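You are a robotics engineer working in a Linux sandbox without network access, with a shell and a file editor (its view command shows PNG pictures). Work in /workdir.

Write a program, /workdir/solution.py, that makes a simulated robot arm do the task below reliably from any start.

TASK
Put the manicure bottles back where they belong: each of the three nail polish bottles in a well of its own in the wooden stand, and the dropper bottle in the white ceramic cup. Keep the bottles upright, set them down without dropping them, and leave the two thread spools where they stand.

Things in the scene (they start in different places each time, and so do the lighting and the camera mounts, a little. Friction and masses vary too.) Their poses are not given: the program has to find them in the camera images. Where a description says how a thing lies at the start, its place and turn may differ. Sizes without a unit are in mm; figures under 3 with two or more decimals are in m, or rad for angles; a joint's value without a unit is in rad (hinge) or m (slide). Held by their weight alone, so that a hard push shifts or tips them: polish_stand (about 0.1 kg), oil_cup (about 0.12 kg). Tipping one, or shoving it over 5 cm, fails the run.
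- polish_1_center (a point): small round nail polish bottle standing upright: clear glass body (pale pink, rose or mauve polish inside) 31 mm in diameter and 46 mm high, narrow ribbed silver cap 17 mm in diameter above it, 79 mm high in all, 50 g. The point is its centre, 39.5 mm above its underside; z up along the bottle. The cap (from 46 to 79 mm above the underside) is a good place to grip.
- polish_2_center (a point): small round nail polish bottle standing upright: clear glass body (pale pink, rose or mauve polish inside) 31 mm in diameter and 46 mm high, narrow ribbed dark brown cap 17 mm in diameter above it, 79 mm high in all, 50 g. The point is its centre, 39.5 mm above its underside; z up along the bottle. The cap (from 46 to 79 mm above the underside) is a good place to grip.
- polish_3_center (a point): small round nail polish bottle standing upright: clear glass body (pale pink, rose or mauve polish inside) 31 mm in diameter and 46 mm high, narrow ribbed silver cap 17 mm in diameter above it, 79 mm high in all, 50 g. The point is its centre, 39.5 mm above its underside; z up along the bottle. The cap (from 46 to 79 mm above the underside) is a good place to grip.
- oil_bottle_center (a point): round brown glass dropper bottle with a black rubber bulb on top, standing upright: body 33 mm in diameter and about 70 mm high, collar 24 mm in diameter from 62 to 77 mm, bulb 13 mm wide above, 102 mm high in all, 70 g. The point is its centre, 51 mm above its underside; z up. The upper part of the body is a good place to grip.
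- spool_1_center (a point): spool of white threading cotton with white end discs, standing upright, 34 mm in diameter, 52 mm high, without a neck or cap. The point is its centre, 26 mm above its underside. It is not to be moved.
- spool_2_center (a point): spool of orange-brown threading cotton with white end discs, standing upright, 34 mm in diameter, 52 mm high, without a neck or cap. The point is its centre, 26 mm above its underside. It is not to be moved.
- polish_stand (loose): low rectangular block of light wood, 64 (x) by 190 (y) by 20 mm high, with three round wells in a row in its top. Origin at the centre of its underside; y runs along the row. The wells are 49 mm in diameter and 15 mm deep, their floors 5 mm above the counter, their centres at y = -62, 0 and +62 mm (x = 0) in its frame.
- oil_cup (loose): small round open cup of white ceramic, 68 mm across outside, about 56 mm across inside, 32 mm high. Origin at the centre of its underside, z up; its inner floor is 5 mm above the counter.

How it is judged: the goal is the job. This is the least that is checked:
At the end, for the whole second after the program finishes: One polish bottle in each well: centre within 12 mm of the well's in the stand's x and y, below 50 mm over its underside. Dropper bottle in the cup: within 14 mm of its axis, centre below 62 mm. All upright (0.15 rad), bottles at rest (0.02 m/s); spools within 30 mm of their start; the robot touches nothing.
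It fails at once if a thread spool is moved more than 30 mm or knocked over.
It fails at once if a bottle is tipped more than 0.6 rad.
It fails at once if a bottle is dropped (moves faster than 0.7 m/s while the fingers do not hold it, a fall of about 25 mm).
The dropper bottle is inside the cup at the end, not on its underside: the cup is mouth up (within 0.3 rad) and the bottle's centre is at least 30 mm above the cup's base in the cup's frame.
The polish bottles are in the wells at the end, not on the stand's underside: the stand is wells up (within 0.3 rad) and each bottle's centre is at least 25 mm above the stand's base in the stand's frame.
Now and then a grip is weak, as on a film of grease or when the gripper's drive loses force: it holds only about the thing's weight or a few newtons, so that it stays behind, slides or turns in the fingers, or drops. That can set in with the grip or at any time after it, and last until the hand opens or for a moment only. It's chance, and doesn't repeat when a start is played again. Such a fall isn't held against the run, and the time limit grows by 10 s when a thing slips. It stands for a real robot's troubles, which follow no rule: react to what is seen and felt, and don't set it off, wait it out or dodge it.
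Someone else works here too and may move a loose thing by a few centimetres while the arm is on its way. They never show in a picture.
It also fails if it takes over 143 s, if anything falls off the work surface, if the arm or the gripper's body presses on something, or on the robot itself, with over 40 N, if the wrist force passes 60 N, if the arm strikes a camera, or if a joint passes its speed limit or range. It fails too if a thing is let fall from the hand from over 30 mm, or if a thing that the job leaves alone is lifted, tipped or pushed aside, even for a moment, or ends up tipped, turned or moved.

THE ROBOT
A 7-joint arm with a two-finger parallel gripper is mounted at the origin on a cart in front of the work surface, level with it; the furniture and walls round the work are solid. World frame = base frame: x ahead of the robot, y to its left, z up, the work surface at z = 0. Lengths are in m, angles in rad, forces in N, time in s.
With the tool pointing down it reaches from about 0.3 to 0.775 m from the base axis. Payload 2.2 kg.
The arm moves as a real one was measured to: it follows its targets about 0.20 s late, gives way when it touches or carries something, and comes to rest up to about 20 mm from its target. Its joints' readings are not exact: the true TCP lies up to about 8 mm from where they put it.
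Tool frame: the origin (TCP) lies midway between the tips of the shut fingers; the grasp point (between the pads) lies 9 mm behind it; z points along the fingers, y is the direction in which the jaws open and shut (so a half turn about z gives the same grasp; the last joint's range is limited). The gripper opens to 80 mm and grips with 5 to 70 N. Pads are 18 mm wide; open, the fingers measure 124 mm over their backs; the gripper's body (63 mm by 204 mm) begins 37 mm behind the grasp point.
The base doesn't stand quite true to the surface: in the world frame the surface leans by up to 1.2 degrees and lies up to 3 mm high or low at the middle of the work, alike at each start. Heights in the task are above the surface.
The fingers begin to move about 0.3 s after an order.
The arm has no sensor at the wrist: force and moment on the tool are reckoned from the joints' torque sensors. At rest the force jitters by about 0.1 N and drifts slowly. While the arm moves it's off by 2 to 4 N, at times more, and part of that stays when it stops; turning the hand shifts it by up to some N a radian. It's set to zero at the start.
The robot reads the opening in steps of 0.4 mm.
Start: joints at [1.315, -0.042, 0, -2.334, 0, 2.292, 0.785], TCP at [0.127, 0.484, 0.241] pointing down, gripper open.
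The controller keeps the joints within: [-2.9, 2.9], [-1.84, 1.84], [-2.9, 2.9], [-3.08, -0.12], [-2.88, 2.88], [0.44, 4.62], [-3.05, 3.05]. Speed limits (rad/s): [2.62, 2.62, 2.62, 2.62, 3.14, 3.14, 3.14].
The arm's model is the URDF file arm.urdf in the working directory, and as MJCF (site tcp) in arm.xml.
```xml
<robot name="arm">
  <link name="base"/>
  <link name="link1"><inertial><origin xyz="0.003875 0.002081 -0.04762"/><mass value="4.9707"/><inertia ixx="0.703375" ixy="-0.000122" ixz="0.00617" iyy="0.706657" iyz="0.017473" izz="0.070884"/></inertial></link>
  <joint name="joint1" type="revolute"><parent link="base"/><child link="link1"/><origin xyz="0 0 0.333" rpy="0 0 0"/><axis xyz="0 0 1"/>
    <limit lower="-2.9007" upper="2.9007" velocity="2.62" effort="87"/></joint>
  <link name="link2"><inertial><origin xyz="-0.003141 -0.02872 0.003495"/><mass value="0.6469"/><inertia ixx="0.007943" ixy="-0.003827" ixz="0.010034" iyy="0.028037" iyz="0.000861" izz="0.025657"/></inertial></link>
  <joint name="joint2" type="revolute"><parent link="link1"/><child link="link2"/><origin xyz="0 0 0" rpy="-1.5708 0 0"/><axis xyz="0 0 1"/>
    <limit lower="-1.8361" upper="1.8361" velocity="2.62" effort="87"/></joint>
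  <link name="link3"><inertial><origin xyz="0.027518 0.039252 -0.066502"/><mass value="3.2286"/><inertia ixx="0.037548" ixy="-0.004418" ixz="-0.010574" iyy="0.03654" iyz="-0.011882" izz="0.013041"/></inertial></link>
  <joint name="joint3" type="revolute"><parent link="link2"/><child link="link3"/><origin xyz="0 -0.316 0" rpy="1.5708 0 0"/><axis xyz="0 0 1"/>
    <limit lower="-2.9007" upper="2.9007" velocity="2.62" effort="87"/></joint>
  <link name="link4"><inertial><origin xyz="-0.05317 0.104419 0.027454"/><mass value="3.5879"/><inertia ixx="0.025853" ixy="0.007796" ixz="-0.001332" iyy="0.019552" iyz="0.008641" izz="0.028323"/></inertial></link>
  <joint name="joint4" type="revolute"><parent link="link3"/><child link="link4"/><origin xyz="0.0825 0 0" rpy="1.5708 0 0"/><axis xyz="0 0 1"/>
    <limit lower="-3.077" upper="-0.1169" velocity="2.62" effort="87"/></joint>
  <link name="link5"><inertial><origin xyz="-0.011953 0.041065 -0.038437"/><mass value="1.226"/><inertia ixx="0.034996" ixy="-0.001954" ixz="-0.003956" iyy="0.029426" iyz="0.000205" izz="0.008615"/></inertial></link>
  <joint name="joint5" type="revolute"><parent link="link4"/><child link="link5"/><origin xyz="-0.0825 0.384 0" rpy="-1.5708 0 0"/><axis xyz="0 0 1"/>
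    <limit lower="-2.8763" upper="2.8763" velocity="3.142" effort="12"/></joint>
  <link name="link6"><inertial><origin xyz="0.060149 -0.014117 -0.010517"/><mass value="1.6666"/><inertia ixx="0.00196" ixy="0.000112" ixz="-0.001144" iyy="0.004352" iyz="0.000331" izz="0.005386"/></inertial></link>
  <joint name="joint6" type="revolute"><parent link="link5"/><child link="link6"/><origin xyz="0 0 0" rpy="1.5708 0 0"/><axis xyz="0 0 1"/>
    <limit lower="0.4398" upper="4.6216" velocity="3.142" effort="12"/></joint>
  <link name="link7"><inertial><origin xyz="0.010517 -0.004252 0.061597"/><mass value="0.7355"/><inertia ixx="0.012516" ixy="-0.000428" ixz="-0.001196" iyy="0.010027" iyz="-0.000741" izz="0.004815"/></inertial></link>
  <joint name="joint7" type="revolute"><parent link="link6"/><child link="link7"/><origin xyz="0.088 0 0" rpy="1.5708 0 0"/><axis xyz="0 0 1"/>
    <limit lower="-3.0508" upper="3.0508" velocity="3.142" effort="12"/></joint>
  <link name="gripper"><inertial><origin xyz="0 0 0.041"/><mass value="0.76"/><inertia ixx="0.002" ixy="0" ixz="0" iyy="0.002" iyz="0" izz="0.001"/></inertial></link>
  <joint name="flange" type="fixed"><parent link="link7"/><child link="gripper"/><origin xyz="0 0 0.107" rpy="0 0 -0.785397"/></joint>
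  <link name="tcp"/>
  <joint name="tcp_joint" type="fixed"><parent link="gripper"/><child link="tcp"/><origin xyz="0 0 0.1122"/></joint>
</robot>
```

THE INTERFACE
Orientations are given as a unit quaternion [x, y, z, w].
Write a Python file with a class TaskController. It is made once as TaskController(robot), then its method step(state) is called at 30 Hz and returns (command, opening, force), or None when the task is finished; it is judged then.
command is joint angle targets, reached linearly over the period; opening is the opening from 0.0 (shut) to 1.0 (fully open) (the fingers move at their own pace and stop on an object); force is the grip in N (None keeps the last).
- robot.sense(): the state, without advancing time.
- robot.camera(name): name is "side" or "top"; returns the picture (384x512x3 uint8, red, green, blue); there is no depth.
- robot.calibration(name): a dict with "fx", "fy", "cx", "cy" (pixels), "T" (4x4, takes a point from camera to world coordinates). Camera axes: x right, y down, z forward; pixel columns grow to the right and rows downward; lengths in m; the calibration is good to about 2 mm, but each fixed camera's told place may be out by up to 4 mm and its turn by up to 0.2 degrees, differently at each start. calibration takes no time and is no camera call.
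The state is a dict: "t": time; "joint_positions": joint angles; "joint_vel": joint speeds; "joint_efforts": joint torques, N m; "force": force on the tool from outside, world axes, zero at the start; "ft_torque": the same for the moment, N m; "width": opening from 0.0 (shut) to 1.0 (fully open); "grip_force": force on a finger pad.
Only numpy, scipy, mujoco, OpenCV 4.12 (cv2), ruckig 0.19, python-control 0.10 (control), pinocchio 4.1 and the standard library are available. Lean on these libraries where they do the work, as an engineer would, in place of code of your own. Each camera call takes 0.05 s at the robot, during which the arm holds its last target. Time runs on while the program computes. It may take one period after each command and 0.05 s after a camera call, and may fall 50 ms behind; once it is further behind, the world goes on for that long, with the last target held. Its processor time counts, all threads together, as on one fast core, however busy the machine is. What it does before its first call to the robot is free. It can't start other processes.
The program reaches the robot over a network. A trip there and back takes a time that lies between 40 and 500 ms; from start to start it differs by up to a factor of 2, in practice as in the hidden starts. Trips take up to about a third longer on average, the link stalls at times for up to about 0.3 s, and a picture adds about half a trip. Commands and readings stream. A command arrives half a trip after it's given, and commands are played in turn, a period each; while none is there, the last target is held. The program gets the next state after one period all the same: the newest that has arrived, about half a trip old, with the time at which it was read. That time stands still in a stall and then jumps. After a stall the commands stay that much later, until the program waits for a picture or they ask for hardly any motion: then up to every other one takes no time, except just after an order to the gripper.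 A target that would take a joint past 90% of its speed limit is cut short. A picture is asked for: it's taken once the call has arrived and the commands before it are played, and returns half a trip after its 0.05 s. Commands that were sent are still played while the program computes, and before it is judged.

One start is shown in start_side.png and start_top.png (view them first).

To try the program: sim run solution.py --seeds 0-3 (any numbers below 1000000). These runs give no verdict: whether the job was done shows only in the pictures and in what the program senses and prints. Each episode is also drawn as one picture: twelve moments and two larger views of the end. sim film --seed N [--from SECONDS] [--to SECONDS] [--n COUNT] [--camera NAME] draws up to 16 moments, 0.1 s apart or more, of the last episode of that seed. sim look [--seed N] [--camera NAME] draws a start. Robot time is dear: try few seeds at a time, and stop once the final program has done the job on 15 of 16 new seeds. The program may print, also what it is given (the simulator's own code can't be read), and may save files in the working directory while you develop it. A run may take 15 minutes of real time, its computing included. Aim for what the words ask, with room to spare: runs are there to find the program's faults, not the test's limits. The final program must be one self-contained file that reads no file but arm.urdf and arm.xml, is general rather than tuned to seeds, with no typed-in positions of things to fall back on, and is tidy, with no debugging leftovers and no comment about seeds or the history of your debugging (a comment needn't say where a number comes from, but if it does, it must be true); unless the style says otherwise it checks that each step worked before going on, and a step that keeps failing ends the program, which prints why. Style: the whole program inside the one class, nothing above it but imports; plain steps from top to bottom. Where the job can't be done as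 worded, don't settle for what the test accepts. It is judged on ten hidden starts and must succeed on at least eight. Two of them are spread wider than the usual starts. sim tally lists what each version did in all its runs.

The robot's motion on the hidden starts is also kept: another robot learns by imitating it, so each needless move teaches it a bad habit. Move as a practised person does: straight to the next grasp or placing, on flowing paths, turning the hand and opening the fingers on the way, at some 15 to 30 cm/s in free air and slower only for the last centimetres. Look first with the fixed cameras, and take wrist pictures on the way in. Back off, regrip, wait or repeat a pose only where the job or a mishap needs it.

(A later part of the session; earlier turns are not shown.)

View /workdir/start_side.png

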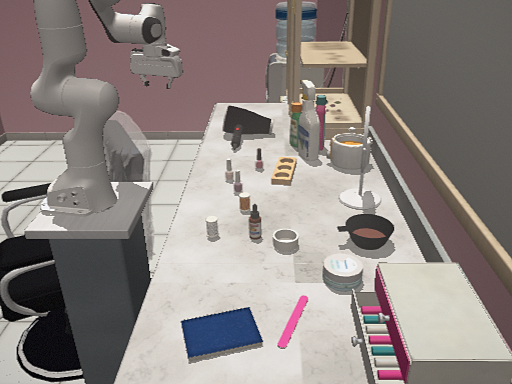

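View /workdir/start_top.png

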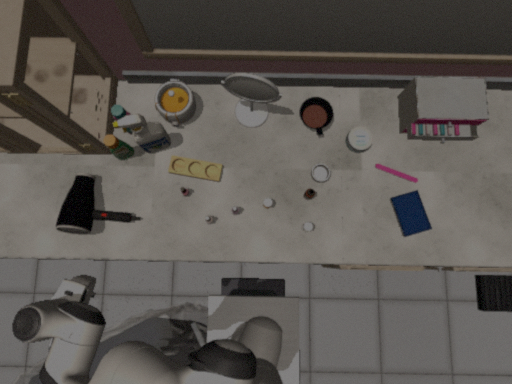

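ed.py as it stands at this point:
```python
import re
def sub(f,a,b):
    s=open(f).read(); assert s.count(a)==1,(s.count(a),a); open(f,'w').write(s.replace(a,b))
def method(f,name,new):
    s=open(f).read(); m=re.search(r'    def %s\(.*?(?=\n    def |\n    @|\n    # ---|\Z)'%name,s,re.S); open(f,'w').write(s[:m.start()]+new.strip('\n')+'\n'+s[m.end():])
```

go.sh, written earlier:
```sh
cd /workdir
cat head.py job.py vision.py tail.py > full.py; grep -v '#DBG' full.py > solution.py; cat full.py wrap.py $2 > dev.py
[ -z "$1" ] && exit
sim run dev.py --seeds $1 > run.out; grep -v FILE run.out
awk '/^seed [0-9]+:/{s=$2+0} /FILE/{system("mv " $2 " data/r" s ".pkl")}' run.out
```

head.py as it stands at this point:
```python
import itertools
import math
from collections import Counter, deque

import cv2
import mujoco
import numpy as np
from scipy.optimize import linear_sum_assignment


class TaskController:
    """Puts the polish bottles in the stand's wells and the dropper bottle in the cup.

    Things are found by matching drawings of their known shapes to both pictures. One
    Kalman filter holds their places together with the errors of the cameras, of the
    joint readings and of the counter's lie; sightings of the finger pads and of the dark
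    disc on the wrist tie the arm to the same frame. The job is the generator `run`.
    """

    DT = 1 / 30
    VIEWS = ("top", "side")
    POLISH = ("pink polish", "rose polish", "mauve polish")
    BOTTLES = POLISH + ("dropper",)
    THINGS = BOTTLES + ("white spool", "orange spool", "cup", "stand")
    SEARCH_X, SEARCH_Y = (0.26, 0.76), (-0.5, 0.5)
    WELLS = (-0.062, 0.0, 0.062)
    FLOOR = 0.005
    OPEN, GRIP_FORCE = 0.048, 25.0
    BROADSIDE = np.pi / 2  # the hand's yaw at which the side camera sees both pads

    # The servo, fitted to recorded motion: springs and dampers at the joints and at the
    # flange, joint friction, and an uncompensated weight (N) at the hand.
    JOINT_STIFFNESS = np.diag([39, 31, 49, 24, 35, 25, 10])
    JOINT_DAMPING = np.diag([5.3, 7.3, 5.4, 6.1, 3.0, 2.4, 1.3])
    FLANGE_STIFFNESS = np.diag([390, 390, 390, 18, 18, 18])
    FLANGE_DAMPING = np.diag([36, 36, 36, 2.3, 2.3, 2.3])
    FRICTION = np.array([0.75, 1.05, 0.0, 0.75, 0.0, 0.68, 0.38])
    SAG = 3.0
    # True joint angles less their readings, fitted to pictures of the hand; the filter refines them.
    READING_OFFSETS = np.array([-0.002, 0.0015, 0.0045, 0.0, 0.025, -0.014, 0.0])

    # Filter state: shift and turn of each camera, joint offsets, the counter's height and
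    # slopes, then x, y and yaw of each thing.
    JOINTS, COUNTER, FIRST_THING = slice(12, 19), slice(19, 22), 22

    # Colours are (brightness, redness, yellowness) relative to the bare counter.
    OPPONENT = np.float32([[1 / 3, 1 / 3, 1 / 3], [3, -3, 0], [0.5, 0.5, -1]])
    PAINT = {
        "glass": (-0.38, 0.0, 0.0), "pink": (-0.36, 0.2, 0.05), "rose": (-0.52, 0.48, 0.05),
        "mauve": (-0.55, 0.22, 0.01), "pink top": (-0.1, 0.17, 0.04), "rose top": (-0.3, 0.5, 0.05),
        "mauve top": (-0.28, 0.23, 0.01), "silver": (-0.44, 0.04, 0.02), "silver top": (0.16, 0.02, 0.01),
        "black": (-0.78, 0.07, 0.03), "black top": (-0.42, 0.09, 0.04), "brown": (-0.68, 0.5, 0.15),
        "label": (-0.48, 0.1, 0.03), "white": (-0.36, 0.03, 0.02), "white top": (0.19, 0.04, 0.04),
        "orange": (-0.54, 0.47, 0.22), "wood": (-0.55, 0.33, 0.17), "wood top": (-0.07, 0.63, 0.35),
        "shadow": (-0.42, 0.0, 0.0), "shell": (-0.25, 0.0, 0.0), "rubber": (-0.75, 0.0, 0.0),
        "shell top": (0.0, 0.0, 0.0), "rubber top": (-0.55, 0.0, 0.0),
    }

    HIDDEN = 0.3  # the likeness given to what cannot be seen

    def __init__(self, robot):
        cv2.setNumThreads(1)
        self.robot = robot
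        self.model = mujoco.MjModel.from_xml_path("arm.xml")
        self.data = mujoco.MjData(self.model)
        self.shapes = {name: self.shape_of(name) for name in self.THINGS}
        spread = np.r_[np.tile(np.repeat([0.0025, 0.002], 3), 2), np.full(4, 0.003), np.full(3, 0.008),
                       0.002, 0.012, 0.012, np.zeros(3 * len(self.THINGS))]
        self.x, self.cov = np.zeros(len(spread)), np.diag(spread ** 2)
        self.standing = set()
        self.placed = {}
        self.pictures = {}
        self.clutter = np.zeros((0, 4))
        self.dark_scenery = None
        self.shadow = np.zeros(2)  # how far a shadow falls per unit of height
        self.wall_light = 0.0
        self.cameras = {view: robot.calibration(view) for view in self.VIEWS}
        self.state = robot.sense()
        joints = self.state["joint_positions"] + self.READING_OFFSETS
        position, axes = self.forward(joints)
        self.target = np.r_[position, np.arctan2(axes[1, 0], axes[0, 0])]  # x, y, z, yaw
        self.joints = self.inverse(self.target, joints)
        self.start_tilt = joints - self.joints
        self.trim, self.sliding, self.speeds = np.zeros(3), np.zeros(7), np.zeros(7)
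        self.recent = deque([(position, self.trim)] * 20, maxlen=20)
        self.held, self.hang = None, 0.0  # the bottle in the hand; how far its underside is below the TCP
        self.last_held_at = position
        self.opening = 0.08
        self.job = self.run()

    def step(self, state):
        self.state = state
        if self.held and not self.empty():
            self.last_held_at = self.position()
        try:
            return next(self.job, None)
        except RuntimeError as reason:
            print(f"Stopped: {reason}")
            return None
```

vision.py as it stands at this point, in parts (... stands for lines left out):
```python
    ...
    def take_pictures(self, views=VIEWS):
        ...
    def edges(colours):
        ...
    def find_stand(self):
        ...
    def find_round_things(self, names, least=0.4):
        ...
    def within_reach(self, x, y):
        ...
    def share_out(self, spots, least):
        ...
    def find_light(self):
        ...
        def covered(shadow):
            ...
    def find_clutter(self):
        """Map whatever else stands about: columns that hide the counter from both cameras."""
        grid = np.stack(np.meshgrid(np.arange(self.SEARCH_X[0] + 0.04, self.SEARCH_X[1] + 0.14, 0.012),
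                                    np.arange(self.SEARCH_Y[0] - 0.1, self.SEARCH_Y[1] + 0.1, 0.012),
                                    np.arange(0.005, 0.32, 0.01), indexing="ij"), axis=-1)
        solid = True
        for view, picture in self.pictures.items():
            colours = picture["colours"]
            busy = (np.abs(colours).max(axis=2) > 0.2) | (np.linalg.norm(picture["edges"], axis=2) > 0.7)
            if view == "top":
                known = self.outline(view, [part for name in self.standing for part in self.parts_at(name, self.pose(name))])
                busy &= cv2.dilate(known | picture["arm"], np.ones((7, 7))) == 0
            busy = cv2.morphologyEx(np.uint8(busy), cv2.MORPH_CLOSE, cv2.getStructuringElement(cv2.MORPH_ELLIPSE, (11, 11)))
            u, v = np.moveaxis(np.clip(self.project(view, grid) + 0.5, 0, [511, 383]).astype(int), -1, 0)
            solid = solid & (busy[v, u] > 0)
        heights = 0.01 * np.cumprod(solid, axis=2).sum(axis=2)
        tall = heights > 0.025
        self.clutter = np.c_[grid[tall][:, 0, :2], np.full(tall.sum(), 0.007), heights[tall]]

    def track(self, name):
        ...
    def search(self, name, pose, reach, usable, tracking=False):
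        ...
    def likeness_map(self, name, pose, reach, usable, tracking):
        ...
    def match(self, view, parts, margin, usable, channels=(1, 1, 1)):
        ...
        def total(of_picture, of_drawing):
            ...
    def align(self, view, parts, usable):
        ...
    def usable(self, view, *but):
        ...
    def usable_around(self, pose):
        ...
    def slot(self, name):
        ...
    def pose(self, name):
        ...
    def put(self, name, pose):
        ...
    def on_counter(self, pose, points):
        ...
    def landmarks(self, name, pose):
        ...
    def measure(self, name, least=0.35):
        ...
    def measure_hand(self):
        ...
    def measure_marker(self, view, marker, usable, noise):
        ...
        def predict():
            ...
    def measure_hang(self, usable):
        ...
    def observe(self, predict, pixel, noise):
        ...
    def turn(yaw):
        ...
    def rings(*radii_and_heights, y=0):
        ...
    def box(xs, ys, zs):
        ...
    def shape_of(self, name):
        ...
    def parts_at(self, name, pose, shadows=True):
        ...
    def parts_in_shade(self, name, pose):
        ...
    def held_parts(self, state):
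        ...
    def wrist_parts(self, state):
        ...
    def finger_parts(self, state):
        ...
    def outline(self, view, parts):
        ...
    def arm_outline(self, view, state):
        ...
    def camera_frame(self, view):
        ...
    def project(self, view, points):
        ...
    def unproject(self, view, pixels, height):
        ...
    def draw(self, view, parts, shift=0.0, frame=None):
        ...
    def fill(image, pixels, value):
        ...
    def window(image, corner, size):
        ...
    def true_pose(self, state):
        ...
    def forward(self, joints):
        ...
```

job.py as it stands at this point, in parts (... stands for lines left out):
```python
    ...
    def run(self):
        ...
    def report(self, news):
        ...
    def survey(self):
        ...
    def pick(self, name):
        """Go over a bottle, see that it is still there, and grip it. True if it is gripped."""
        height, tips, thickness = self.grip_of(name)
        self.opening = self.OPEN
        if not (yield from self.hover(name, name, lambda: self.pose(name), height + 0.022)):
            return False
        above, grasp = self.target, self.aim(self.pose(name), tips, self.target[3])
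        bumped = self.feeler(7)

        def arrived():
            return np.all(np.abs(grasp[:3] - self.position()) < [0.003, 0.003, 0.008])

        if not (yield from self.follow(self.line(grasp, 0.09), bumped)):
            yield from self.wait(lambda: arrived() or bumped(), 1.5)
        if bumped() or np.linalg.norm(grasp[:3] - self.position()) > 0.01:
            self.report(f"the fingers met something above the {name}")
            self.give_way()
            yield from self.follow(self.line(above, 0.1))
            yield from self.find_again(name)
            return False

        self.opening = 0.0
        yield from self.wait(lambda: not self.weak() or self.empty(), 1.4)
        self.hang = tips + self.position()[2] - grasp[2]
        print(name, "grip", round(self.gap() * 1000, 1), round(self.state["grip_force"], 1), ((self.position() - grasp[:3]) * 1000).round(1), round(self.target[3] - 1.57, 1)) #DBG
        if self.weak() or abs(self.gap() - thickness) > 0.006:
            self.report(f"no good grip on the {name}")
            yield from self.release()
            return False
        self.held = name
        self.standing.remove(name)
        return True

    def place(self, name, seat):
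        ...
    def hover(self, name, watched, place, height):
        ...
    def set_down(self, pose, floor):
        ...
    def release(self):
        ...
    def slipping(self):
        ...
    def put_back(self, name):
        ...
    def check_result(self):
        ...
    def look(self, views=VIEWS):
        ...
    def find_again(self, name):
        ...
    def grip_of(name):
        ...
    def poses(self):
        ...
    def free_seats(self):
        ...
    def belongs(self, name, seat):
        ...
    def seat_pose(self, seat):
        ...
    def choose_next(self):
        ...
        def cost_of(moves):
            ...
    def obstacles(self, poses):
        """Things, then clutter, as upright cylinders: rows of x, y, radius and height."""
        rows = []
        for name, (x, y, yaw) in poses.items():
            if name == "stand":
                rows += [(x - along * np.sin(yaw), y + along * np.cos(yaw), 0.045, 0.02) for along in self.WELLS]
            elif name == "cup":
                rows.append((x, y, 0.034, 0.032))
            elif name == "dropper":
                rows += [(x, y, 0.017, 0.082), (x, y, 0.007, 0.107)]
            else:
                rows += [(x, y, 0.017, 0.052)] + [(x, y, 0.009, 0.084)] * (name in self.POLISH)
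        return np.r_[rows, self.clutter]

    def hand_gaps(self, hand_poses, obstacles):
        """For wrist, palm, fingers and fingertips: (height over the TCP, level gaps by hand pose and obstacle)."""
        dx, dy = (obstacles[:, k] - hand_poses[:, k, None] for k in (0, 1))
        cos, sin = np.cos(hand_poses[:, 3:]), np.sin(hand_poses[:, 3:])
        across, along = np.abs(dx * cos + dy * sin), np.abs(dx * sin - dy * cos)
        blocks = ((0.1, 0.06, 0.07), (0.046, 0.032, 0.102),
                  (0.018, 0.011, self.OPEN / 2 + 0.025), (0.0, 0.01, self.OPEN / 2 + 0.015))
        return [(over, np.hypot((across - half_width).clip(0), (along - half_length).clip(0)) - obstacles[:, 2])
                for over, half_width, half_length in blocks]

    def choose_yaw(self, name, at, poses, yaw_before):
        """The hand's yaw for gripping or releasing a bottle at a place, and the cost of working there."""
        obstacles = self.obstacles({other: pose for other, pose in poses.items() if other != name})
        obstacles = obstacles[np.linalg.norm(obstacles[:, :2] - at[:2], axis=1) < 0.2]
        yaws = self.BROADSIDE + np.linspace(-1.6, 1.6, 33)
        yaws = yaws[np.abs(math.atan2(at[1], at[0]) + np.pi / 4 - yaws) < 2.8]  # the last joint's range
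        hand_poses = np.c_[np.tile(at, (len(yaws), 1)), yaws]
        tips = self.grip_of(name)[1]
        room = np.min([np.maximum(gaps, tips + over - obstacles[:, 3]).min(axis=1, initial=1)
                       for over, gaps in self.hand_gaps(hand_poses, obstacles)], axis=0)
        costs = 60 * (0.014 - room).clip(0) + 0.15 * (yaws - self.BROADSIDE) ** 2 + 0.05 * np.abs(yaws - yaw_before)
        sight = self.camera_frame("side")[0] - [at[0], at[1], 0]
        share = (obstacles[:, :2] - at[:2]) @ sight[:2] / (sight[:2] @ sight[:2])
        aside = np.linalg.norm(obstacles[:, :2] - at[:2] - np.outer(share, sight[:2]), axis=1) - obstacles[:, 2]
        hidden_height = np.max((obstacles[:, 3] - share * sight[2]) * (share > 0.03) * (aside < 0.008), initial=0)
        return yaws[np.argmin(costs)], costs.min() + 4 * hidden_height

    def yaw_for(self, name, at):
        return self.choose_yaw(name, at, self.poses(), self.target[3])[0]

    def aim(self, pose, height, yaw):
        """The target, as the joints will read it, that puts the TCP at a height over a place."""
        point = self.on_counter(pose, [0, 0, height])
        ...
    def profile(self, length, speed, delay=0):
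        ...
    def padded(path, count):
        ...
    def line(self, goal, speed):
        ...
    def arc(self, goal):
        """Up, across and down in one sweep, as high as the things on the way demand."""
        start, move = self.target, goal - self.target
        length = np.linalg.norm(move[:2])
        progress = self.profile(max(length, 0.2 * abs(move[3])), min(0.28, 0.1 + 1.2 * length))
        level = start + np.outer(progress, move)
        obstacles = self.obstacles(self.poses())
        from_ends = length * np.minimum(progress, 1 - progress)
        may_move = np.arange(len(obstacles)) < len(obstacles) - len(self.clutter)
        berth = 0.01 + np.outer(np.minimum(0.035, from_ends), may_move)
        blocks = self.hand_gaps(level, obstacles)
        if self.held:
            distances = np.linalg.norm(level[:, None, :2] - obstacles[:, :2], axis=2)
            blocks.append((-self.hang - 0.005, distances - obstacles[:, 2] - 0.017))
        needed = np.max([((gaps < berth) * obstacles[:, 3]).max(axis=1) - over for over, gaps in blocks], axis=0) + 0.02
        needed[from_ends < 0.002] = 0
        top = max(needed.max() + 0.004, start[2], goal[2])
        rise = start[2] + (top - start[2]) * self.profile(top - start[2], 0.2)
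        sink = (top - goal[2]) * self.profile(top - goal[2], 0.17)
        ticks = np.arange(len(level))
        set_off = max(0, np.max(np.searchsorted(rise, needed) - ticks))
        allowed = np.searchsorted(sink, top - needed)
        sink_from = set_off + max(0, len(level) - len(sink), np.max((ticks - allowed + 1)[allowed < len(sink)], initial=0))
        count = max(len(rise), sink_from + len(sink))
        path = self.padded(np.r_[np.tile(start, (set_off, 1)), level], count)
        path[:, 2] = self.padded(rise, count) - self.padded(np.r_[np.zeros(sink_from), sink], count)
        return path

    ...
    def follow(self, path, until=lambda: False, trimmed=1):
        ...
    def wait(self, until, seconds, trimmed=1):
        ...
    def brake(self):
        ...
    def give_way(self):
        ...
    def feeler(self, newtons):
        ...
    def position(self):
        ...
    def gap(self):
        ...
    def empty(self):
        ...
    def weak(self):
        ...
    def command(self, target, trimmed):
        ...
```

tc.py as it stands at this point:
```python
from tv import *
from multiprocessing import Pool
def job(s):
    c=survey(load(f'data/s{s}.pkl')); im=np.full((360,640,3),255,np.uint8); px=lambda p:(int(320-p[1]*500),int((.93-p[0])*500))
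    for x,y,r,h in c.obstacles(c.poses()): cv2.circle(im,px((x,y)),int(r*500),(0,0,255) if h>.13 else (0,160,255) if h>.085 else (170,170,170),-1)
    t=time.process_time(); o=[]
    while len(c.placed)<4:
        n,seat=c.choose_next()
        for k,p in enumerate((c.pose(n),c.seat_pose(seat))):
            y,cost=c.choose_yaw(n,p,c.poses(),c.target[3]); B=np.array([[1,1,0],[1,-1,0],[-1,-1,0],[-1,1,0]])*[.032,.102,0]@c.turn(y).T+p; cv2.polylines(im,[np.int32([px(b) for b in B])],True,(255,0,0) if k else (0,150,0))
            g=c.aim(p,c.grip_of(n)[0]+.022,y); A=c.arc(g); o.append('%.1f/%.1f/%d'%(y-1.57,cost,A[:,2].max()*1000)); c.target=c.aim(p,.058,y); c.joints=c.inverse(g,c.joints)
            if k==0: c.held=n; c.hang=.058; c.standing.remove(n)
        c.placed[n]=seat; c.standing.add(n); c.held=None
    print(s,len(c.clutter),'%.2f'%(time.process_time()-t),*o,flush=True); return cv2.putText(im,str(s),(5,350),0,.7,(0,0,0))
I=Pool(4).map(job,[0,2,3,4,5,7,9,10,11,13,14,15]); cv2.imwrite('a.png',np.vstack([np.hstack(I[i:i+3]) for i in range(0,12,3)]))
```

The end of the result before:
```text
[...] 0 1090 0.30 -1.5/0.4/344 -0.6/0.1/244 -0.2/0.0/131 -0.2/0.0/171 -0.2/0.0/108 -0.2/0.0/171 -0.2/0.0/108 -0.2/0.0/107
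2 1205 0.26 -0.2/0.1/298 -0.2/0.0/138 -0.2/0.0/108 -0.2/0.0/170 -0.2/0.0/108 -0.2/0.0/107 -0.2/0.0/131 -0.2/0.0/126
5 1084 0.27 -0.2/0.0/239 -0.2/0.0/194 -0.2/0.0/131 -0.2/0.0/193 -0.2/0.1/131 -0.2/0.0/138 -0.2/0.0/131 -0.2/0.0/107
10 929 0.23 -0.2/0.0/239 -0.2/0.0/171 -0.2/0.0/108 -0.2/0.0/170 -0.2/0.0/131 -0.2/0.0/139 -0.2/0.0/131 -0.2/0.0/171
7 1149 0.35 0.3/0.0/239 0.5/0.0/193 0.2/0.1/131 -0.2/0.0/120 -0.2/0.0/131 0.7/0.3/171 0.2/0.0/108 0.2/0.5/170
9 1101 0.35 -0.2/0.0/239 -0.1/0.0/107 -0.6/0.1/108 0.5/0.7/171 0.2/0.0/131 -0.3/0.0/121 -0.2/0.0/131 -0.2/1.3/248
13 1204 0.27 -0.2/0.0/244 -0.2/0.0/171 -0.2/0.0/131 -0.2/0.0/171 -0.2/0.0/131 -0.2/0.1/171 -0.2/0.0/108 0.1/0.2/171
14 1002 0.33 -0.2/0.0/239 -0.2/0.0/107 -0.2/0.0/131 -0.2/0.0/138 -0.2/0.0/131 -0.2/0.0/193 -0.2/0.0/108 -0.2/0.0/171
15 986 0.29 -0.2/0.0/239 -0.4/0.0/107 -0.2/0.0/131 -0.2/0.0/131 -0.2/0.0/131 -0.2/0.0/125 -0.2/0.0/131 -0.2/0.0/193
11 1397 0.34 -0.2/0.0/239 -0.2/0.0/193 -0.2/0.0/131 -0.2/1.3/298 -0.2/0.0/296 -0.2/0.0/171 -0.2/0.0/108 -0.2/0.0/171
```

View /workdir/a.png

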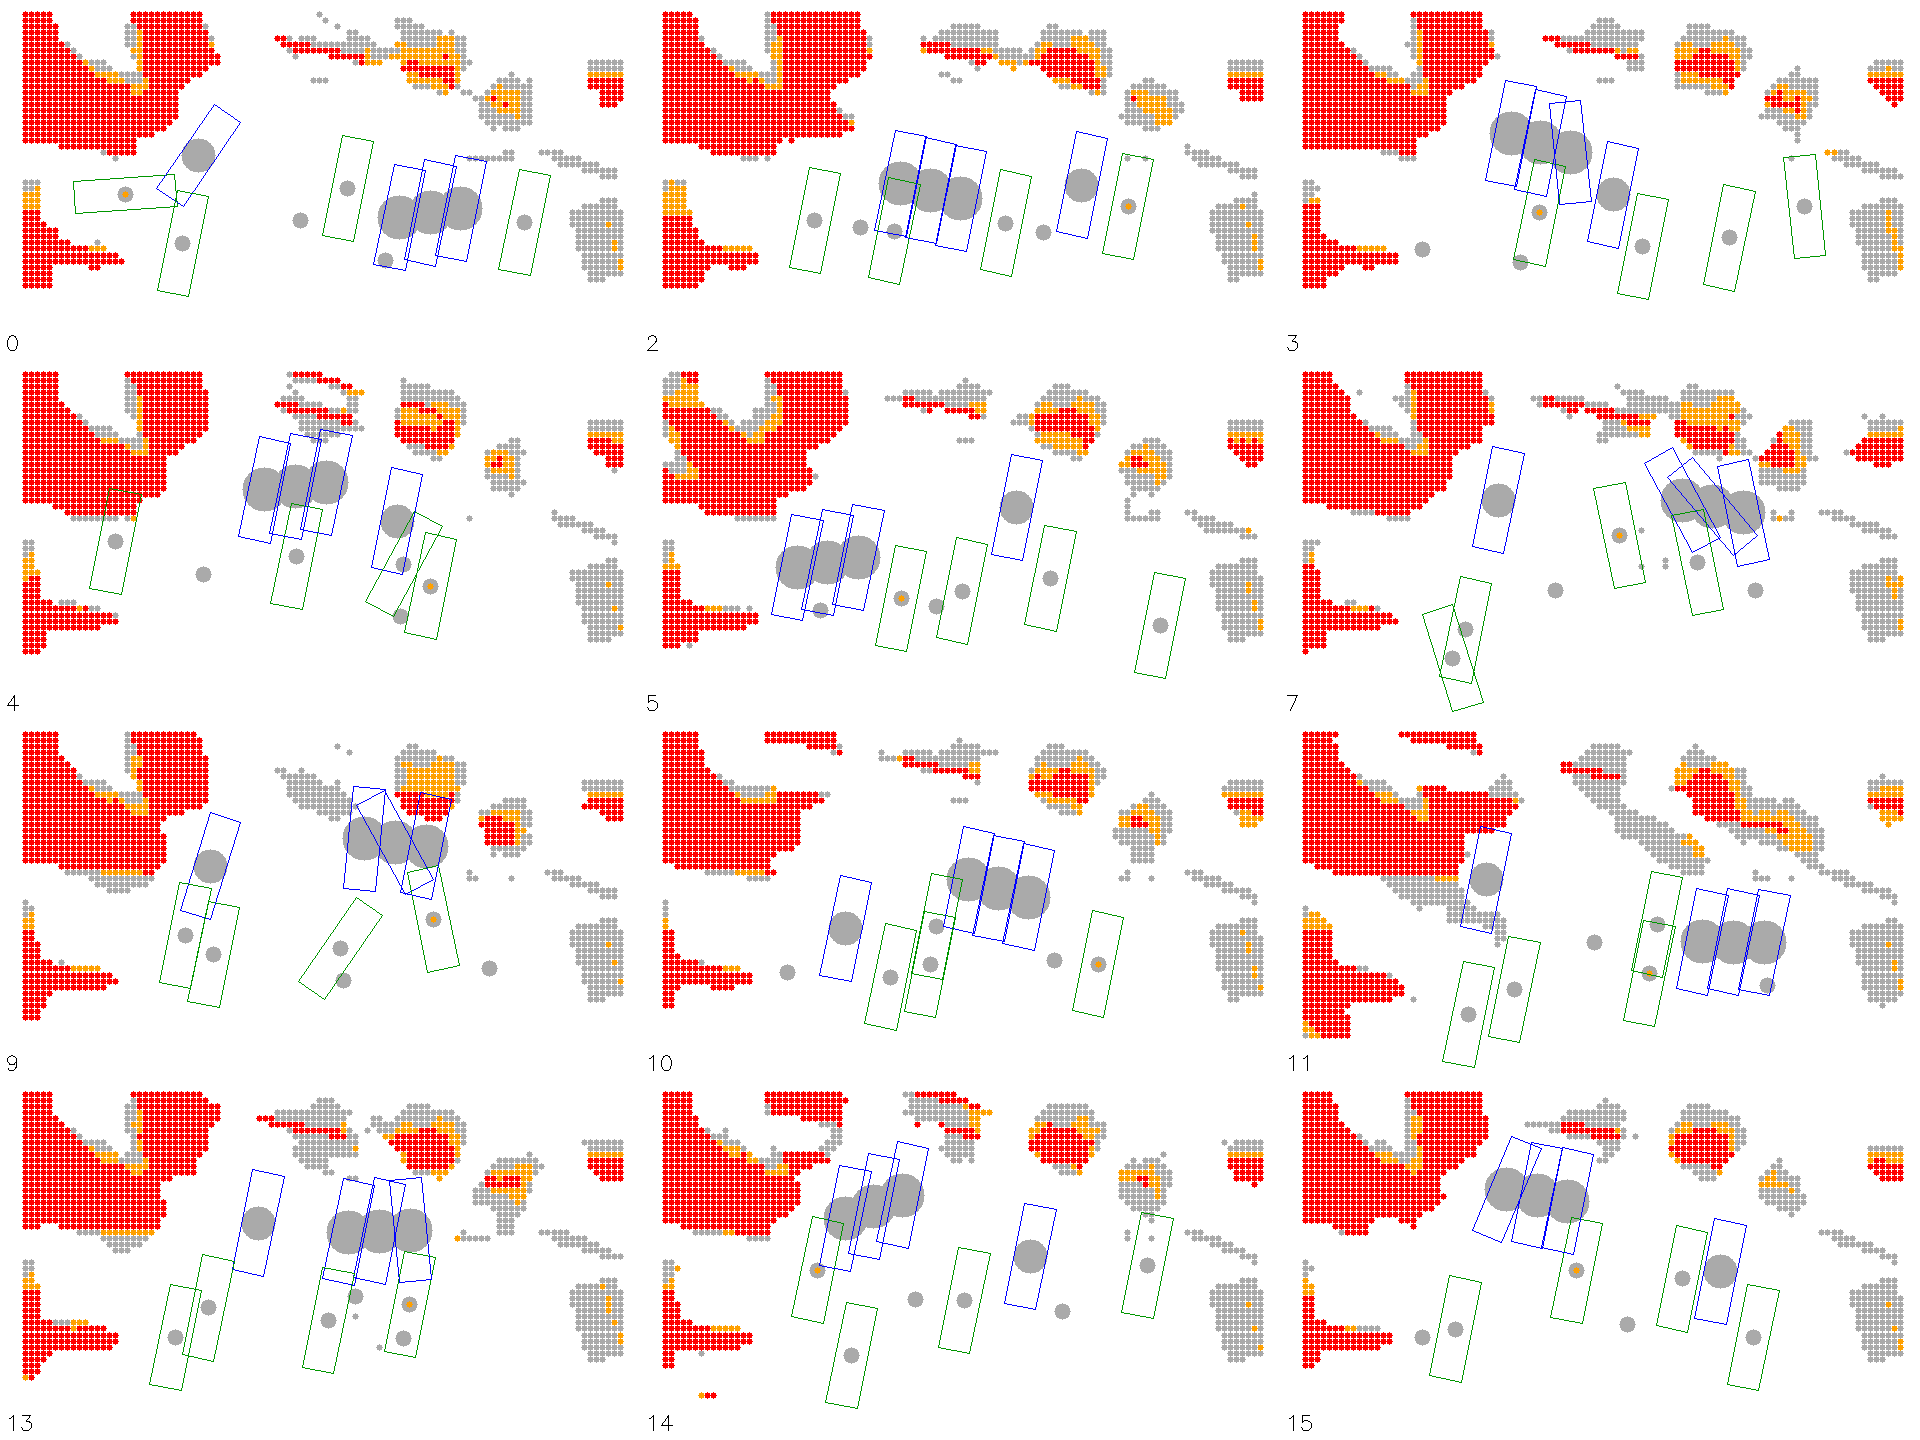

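```bash
cd /workdir; python - <<'E'
from ed import *
sub('head.py','0.048, 25.0','0.045, 25.0')
f='vision.py'
sub(f,'''            busy = cv2.morphologyEx(np.uint8(busy), cv2.MORPH_CLOSE, cv2.getStructuringElement(cv2.MORPH_ELLIPSE, (11, 11)))
''','''            brush = cv2.getStructuringElement(cv2.MORPH_ELLIPSE, (11, 11) if view == "top" else (5, 5))
            busy = cv2.erode(cv2.morphologyEx(np.uint8(busy), cv2.MORPH_CLOSE, brush), np.ones((3, 3)))
''')
sub(f,'np.full(tall.sum(), 0.007)','np.full(tall.sum(), 0.003)')
f='job.py'
sub(f,'return np.r_[rows, self.clutter]','return np.array(rows)')
sub(f,'"""Things, then clutter, as','"""Things as')
sub(f,'For wrist, palm, fingers','For palm, fingers')
sub(f,'''(0.1, 0.06, 0.07), (0.046, 0.032, 0.102),
                  (0.018''','(0.046, 0.032, 0.102), (0.018')
sub(f,'''        obstacles = obstacles[np.linalg.norm(obstacles[:, :2] - at[:2], axis=1) < 0.2]
''','')
sub(f,', initial=1)',')')
sub(f,'''        sight = self''','''        costs += 6 * self.crowding(hand_poses)
        sight = self''')
sub(f,'''    def choose_yaw(''','''    def crowding(self, hand_poses):
        """For each pose, how much tall clutter stands within a finger's breadth of palm and wrist."""
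        tall = self.clutter[self.clutter[:, 3] > 0.115]
        tall = tall[cdist(tall[:, :2], hand_poses[::4, :2]).min(axis=1) < 0.14]
        gaps = np.minimum(self.hand_gaps(hand_poses, tall)[0][1], cdist(hand_poses[:, :2], tall[:, :2]) - 0.05)
        return (0.015 - gaps).clip(0).sum(axis=1)

    def choose_yaw(''')
sub(f,'''        level = start + np.outer(progress, move)
        obstacles = self.obstacles(self.poses())
''','''        # Beside tall clutter the hand may bow out, and turn early or late.
        sideways = np.outer(np.sin(np.pi * progress), [-move[1], move[0], 0, 0])
        turning = np.outer(progress * (1 - progress), [0, 0, 0, move[3]])
        routes = [(start + np.outer(progress, move) + bow * sideways + early * turning, 0.1 * abs(bow) + 0.003 * abs(early))
                  for bow in (0, -0.12, 0.12, -0.25, 0.25) for early in (0, -1, 1)]
        level = min(routes, key=lambda route: self.crowding(route[0][::2]).mean() + 0.2 * route[1])[0]
        things = self.obstacles(self.poses())
        low_clutter = np.minimum(self.clutter, [1, 1, 1, 0.05])
        obstacles = np.r_[things, low_clutter[cdist(low_clutter[:, :2], level[::4, :2]).min(axis=1) < 0.06]]
''')
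sub(f,'len(obstacles) - len(self.clutter)','len(things)')
sub(f,'0.2 * abs(move[3])), min(0.28, 0.1 + 1.2 * length))','0.25 * abs(move[3])), min(0.27, 0.1 + 1.2 * length))')
sub('head.py','assignment\n','assignment\nfrom scipy.spatial.distance import cdist\n')
sub('tc.py','c.obstacles(c.poses()):','np.r_[c.obstacles(c.poses()),c.clutter+[0,0,.002,0]]:')
sub('tc.py','h>.13','h>.115')
sub('tc.py',"A=c.arc(g);","A=c.arc(g); cv2.polylines(im,[np.int32([px(b) for b in A])],False,(0,0,0));")
E
bash go.sh; OMP_NUM_THREADS=1 python tc.py
```

View /workdir/a.png

```text
3 893 0.23 -0.2/0.0/239 -0.2/0.0/131 -0.2/0.0/131 -0.2/0.0/123 -0.2/0.0/131 -0.2/0.0/193 -0.2/0.0/131 -0.2/0.0/193
4 895 0.24 -1.1/0.2/239 -0.2/0.1/107 -0.2/0.0/108 -0.2/0.0/166 -0.2/0.0/131 -0.2/0.0/171 -0.5/0.1/131 -0.2/0.0/193
0 920 0.29 -0.7/0.1/239 -0.2/0.0/121 -0.2/0.0/131 -0.2/0.0/171 -0.2/0.0/108 -0.2/0.0/171 -0.2/0.0/108 -0.2/0.0/107
2 1038 0.23 -0.2/0.1/239 -0.2/0.0/138 -0.2/0.0/108 -0.2/0.0/170 -0.2/0.0/108 -0.2/0.0/107 -0.2/0.0/131 -0.2/0.0/126
10 653 0.19 -0.2/0.0/239 -0.2/0.0/171 -0.2/0.0/108 -0.2/0.0/170 -0.2/0.0/131 -0.2/0.0/139 -0.2/0.0/131 -0.2/0.0/171
7 935 0.24 0.3/0.0/239 0.2/0.0/193 0.2/0.0/131 0.2/0.0/120 0.2/0.0/131 0.2/0.0/171 0.2/0.0/108 0.2/0.0/170
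5 874 0.21 -0.2/0.0/239 -0.2/0.0/194 -0.2/0.0/131 -0.2/0.0/193 -0.2/0.1/131 -0.2/0.0/138 -0.2/0.0/131 -0.2/0.0/107
9 950 0.25 -0.2/0.0/239 -0.2/0.0/107 -0.5/0.1/108 0.4/0.1/171 0.2/0.0/131 0.2/0.0/121 0.2/0.0/131 -1.0/0.3/171
14 803 0.24 -0.2/0.0/239 0.0/0.0/193 0.0/0.0/131 0.0/0.0/138 0.0/0.0/131 0.0/0.0/193 0.0/0.0/108 0.0/0.0/171
15 819 0.22 -0.2/0.0/239 -0.2/0.0/107 -0.2/0.0/131 -0.2/0.0/113 -0.2/0.0/131 -0.2/0.0/125 -0.2/0.0/131 -0.2/0.0/194
13 959 0.24 -0.2/0.0/239 -0.2/0.0/171 -0.2/0.0/131 -0.2/0.0/171 -0.2/0.0/131 -0.2/0.0/171 -0.2/0.0/108 -0.2/0.0/171
11 1031 0.24 -0.2/0.0/239 -0.2/0.0/193 -0.2/0.0/131 -0.7/0.1/139 -0.2/0.0/131 -0.2/0.0/171 -0.2/0.0/108 -0.2/0.0/171
```

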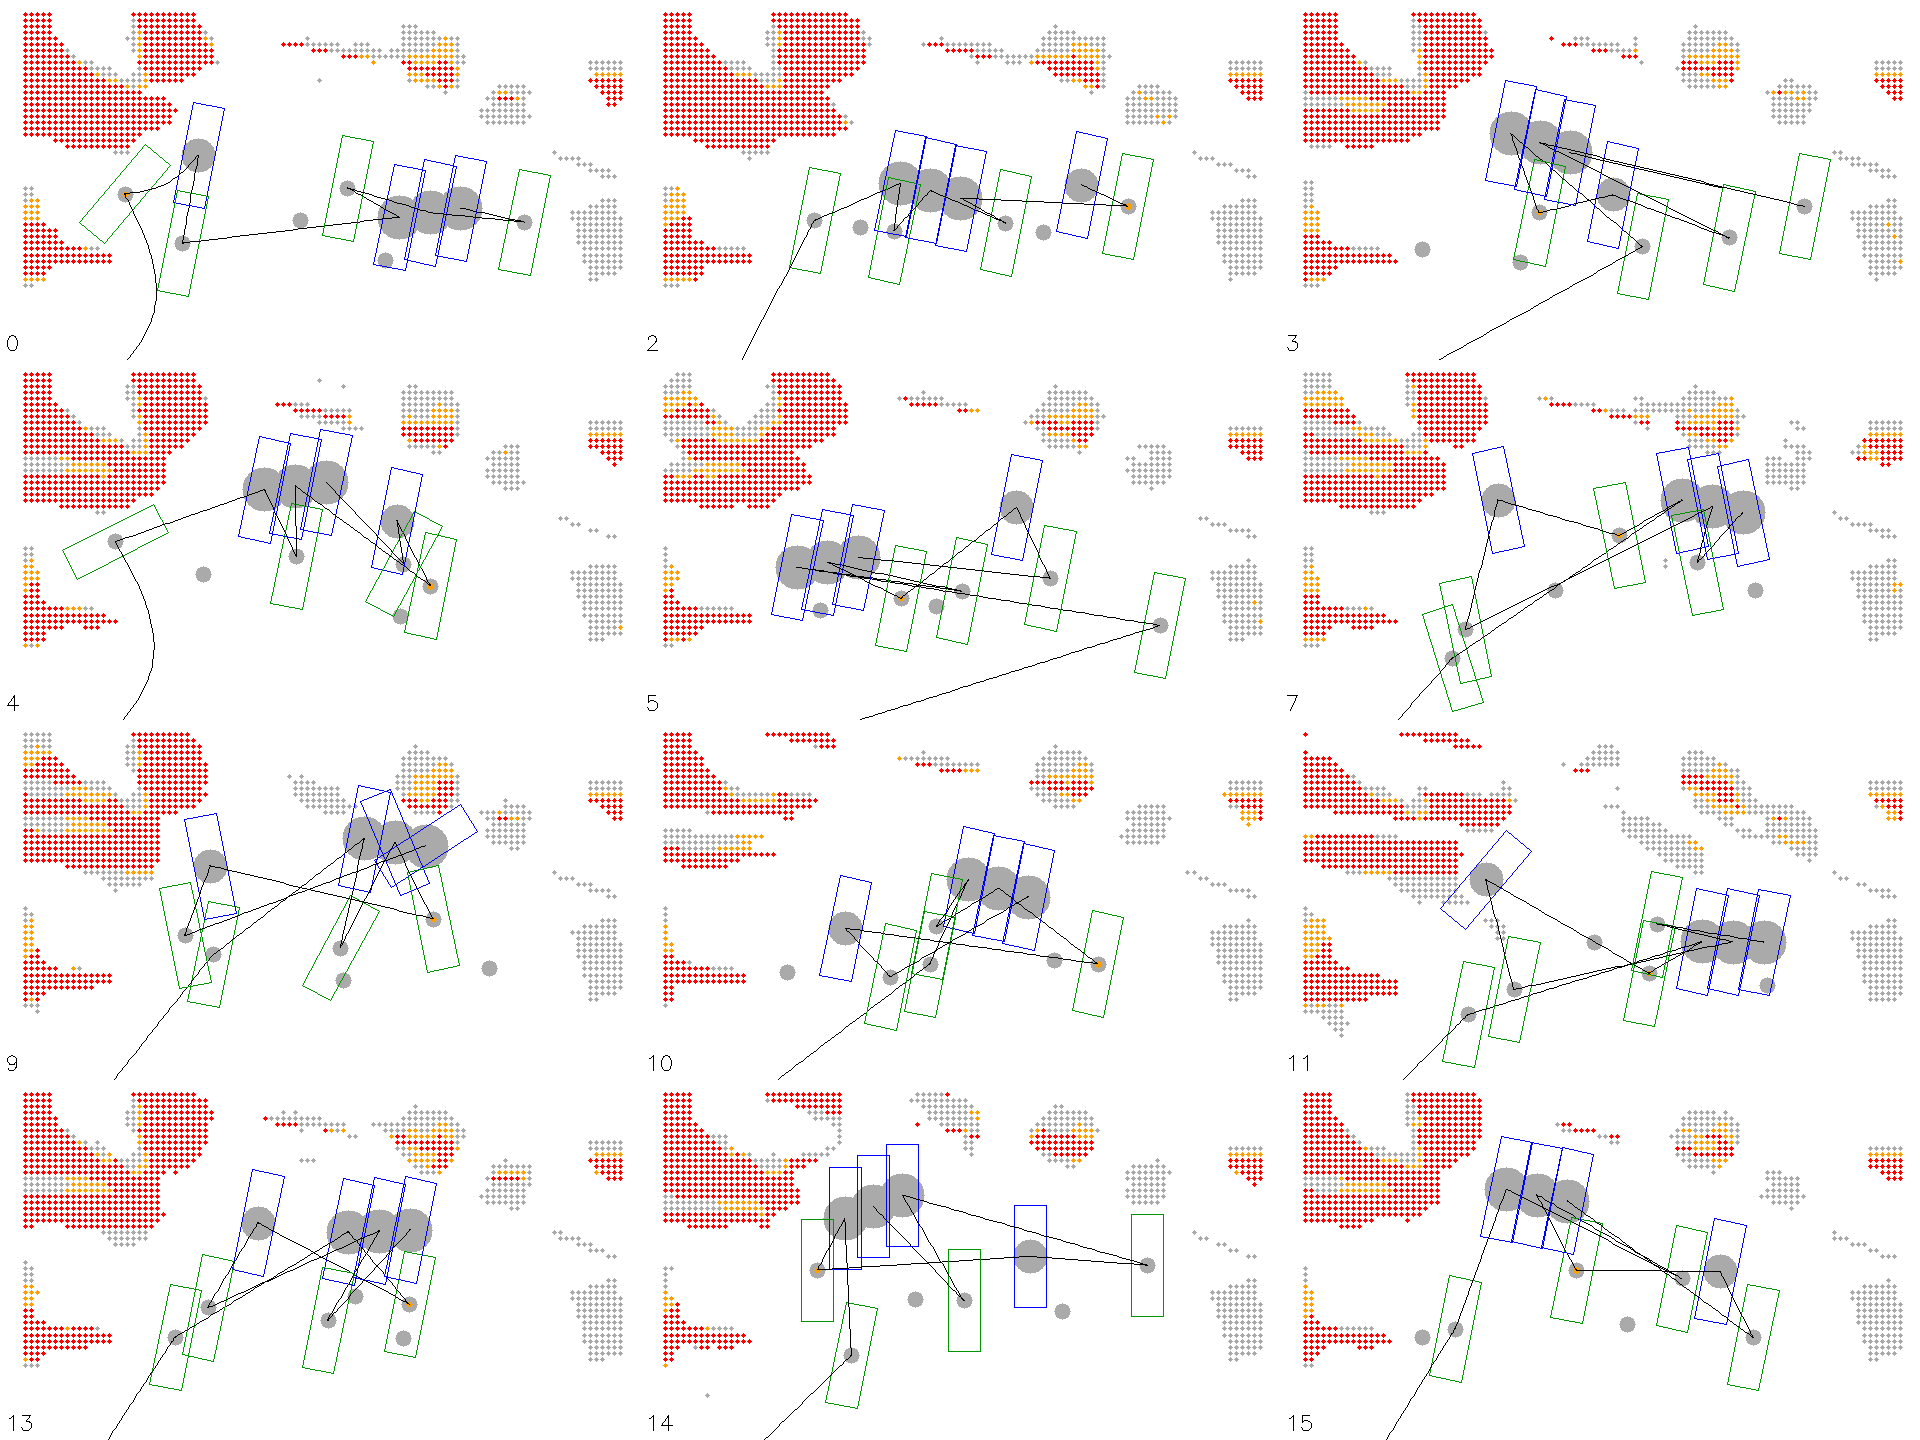

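```bash
cd /workdir; python - <<'E'
from ed import *
sub('vision.py','(11, 11) if view == "top" else (5, 5))','(11, 11) if view == "top" else (17, 5))')
sub('job.py','''            self.report(f"the fingers met something above the {name}")
''','''            self.report(f"the hand met something on its way down to the {name}")
            self.avoid_this_yaw()
''')
sub('job.py','''    def yaw_for(''','''    def avoid_this_yaw(self):
        """After a bump, count the places of the palm's ends as clutter."""
        ends = self.box((-15, 0, 15), (-100, -90, 90, 100), (0,)) @ self.turn(self.target[3]).T + self.target[:3]
        self.clutter = np.r_[self.clutter, [(x, y, 0.003, 0.2) for x, y, _ in ends]]

    def yaw_for(''')
E
bash go.sh 4; bash go.sh 7-14
```

```text
seed 4: ran (38.23 s, 2.71 s of it while the program computed)
  peaks (forces smoothed over 0.04 s; joint_speed as a share of its limit): {'wrist_N': 9.1, 'joint_speed': 0.51}
  printed:
    pink polish grip 17.0 9.2 [-0.  -0.7 -1.1] -1.1
    hang 1 0.66
    touch 16.6 [-1.2  0.   1.2]
     11.5 s: the pink polish is in the stand
    mauve polish grip 16.6 24.9 [ 2.1  0.2 -1.3] -0.2
    hang 2 0.59
    touch 16.6 [0.4 0.3 1. ]
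     18.8 s: the mauve polish is in the stand
    dropper grip 22.7 24.8 [ 1.4 -0.7 -0.8] -0.2
    hang 0 0.7
    touch 22.7 [0.4 1.2 0.6]
     27.1 s: the dropper is in the cup
    rose polish grip 16.6 23.6 [ 2.1 -1.5 -0.9] -0.5
    hang 1 0.66
    touch 16.2 [-0.8  1.5  0.1]
     35.4 s: the rose polish is in the stand
     36.9 s: done
seed 4 drawn, picture: /workdir/pics/film_32_4.png
1 run
seed 7: ran (39.86 s, 3.91 s of it while the program computed)
  peaks (forces smoothed over 0.04 s; joint_speed as a share of its limit): {'wrist_N': 5.98, 'joint_speed': 0.41}
  printed:
    pink polish grip 16.6 25.0 [ 0.1  0.  -0.9] 0.3
    hang 0 0.71
    touch 16.6 [-1.1  1.1  0.2]
     13.4 s: the pink polish is in the stand
    dropper grip 22.7 24.9 [ 1.6  0.1 -0.9] 0.2
    hang -1 0.6
    touch 22.7 [-1.7  1.1  0.2]
     20.8 s: the dropper is in the cup
    mauve polish grip 16.6 24.7 [ 1.9  1.5 -1.1] 0.2
    hang 1 0.56
    touch 16.6 [-0.7  1.   0.2]
     30.0 s: the mauve polish is in the stand
    rose polish grip 16.2 24.8 [ 1.7 -0.3 -1. ] 0.2
    hang 1 0.71
    touch 16.2 [-0.1  0.7  0.3]
     37.1 s: the rose polish is in the stand
     38.5 s: done
seed 8: ran (39.74 s, 4.12 s of it while the program computed)
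  peaks (forces smoothed over 0.04 s; joint_speed as a share of its limit): {'wrist_N': 5.97, 'joint_speed': 0.39}; upsets: ['polish_1 was moved 16 mm at 29.7 s']
  printed:
    dropper grip 22.7 17.5 [-0.7 -0.7 -0.6] -0.2
    hang 0 0.75
    touch 22.7 [-0.8  1.1 -0.1]
     12.7 s: the dropper is in the cup
    rose polish grip 16.2 25.0 [ 2.2  1.4 -1.4] -0.2
    hang 2 0.77
    touch 16.2 [-1.   0.9  0.6]
     21.0 s: the rose polish is in the stand
    mauve polish grip 17.0 8.2 [ 2.1 -0.4 -1.5] -0.2
    hang 0 0.51
    touch 16.6 [-0.   0.6  0.4]
     28.7 s: the mauve polish is in the stand
     30.9 s: the pink polish has moved 14 mm
    pink polish grip 16.6 25.0 [ 1.  -0.3 -1. ] -0.2
    hang 0 0.45
    touch 16.6 [0.5 1.9 0.1]
     37.0 s: the pink polish is in the stand
     38.4 s: done
seed 9: ran (40.97 s, 3.74 s of it while the program computed)
  peaks (forces smoothed over 0.04 s; joint_speed as a share of its limit): {'wrist_N': 4.67, 'joint_speed': 0.49}; upsets: ['polish_1 was moved 22 mm at 5.3 s']
  printed:
      6.1 s: the pink polish has moved 25 mm
    mauve polish grip 16.6 25.1 [ 0.2  0.4 -0.4] -0.2
    hang 3 0.78
    touch 16.6 [-1.1  1.   1.7]
     12.1 s: the mauve polish is in the stand
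    rose polish grip 16.2 25.0 [ 2.3  0.2 -1.6] -0.6
    hang 4 0.71
    touch 16.2 [0.  0.5 1.8]
     19.8 s: the rose polish is in the stand
    dropper grip 22.7 23.2 [ 2.4 -1.  -1.9] 0.2
    hang -1 0.58
    touch 22.7 [-1.1  0.8 -0.4]
     29.5 s: the dropper is in the cup
    pink polish grip 16.6 25.1 [ 1.8  1.6 -0.9] 0.2
    hang 4 0.44
    touch 16.6 [-0.1  0.7  2.6]
     38.2 s: the pink polish is in the stand
     39.6 s: done
seed 10: ran (41.01 s, 3.27 s of it while the program computed)
  peaks (forces smoothed over 0.04 s; joint_speed as a share of its limit): {'wrist_N': 8.34, 'joint_speed': 0.34}
  printed:
    pink polish grip 16.6 25.0 [-0.2  0.4 -0.4] -0.2
    hang 2 0.63
    touch 16.6 [-0.7  0.6  1.2]
     12.8 s: the pink polish is in the stand
    rose polish grip 16.2 24.9 [ 2.5  0.5 -1.1] -0.2
    hang 2 0.78
    touch 16.2 [-1.3  0.4  0.5]
     20.3 s: the rose polish is in the stand
    dropper grip 22.7 17.6 [ 1.3 -0.2 -0.8] -0.2
    hang 0 0.6
    touch 22.7 [-1.7  0.1  0.5]
     29.7 s: the dropper is in the cup
    mauve polish grip 16.6 24.5 [ 3.3 -0.1 -1.2] -0.2
    hang 1 0.56
    touch 16.6 [-0.4  0.9  0.8]
     38.1 s: the mauve polish is in the stand
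     39.6 s: done
seed 11: ran (40.7 s, 4.49 s of it while the program computed)
  peaks (forces smoothed over 0.04 s; joint_speed as a share of its limit): {'wrist_N': 6.46, 'joint_speed': 0.42}
  printed:
    mauve polish grip 16.6 25.0 [ 0.2 -0.1 -1. ] -0.2
    hang 1 0.63
    touch 16.6 [-0.7  1.4  1.1]
     13.2 s: the mauve polish is in the stand
    dropper grip 22.7 24.8 [ 2.4 -1.3 -1.2] -0.2
    hang 0 0.54
    touch 22.7 [-1.4  1.   1. ]
     21.0 s: the dropper is in the cup
    rose polish grip 16.2 25.0 [ 2.7  0.9 -1.4] -0.2
    hang 1 0.67
    touch 16.2 [-0.2  0.7 -2.8]
     30.0 s: the rose polish is in the stand
    unseen {'dropper'}
    pink polish grip 16.6 25.0 [ 1.   0.2 -0.8] -0.2
    hang 0 0.41
    touch 16.6 [-0.1 -0.1  0.1]
     38.0 s: the pink polish is in the stand
     39.4 s: done
seed 12: ran (35.75 s, 3.13 s of it while the program computed)
  peaks (forces smoothed over 0.04 s; joint_speed as a share of its limit): {'wrist_N': 5.89, 'joint_speed': 0.45}
  printed:
    dropper grip 22.7 24.9 [ 0.3  0.3 -0.1] -0.2
    hang -1 0.75
    touch 22.7 [ 0.3 -0.3 -0.1]
     11.3 s: the dropper is in the cup
    rose polish grip 16.2 25.0 [ 0.2  0.4 -0.8] -0.2
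    hang 9 0.76
     16.3 s: the rose polish has slid 9 mm in the fingers
    touch 16.2 [ 0.1  0.9 -2.8]
     18.1 s: the rose polish is in the stand
    pink polish grip 16.6 25.0 [ 0.8 -0.1 -0.8] -0.2
    hang 1 0.55
    touch 16.6 [-0.5  1.4 -1.2]
     25.6 s: the pink polish is in the stand
    unseen {'dropper'}
    mauve polish grip 16.6 24.9 [ 1.4 -1.3 -1.5] -0.2
    hang 1 0.67
    touch 16.6 [0.5 2.  5. ]
     33.0 s: the mauve polish is in the stand
     34.4 s: done
seed 13: ran (41.02 s, 3.38 s of it while the program computed)
  peaks (forces smoothed over 0.04 s; joint_speed as a share of its limit): {'wrist_N': 5.93, 'joint_speed': 0.38}; upsets: ['polish_1 was moved 32 mm at 4.6 s']
  printed:
      5.6 s: the pink polish has moved 33 mm
    rose polish grip 16.2 25.0 [ 0.   0.2 -0.4] -0.2
    hang 2 0.8
    touch 16.2 [-0.6  0.8  0.7]
     12.0 s: the rose polish is in the stand
    dropper grip 22.7 25.0 [ 1.2  0.2 -0.8] -0.2
    hang 1 0.72
    touch 22.7 [-0.4  1.5 -0.2]
     20.2 s: the dropper is in the cup
    pink polish grip 16.6 25.0 [ 1.1  0.7 -2.6] -0.2
    hang 3 0.5
    touch 16.6 [-1.4  0.8  1. ]
     30.2 s: the pink polish is in the stand
    mauve polish grip 16.6 25.0 [ 2.5 -0.3 -1.3] -0.2
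    hang 5 0.53
    touch 16.6 [-0.7  1.   1.3]
     38.2 s: the mauve polish is in the stand
     39.7 s: done
seed 14: ran (39.6 s, 3.13 s of it while the program computed)
  peaks (forces smoothed over 0.04 s; joint_speed as a share of its limit): {'wrist_N': 6.02, 'joint_speed': 0.45}
  printed:
    mauve polish grip 16.6 25.0 [-0.   0.3 -1.1] -0.2
    hang 4 0.5
    touch 16.6 [-0.6  0.4 -0.1]
     11.3 s: the mauve polish is in the stand
    dropper grip 22.7 25.0 [ 1.6  1.4 -0.9] 0.0
    hang 2 0.64
    touch 22.7 [0.4 0.2 0.4]
     19.8 s: the dropper is in the cup
    rose polish grip 16.2 25.0 [0.3 0.7 0. ] 0.0
    hang 1 0.66
    touch 16.2 [-1.1  0.9 -2.1]
     28.4 s: the rose polish is in the stand
    pink polish grip 16.6 25.0 [ 2.2 -1.  -1.3] 0.0
    hang 1 0.4
    touch 16.6 [-0.8  1.4 -0.5]
     36.8 s: the pink polish is in the stand
     38.2 s: done
seed 7 drawn, picture: /workdir/pics/film_40_7.png
seed 8 drawn, picture: /workdir/pics/film_40_8.png
seed 9 drawn, picture: /workdir/pics/film_40_9.png
seed 10 drawn, picture: /workdir/pics/film_40_10.png
seed 11 drawn, picture: /workdir/pics/film_40_11.png
seed 12 drawn, picture: /workdir/pics/film_40_12.png
seed 13 drawn, picture: /workdir/pics/film_40_13.png
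seed 14 drawn, picture: /workdir/pics/film_40_14.png
8 run
```

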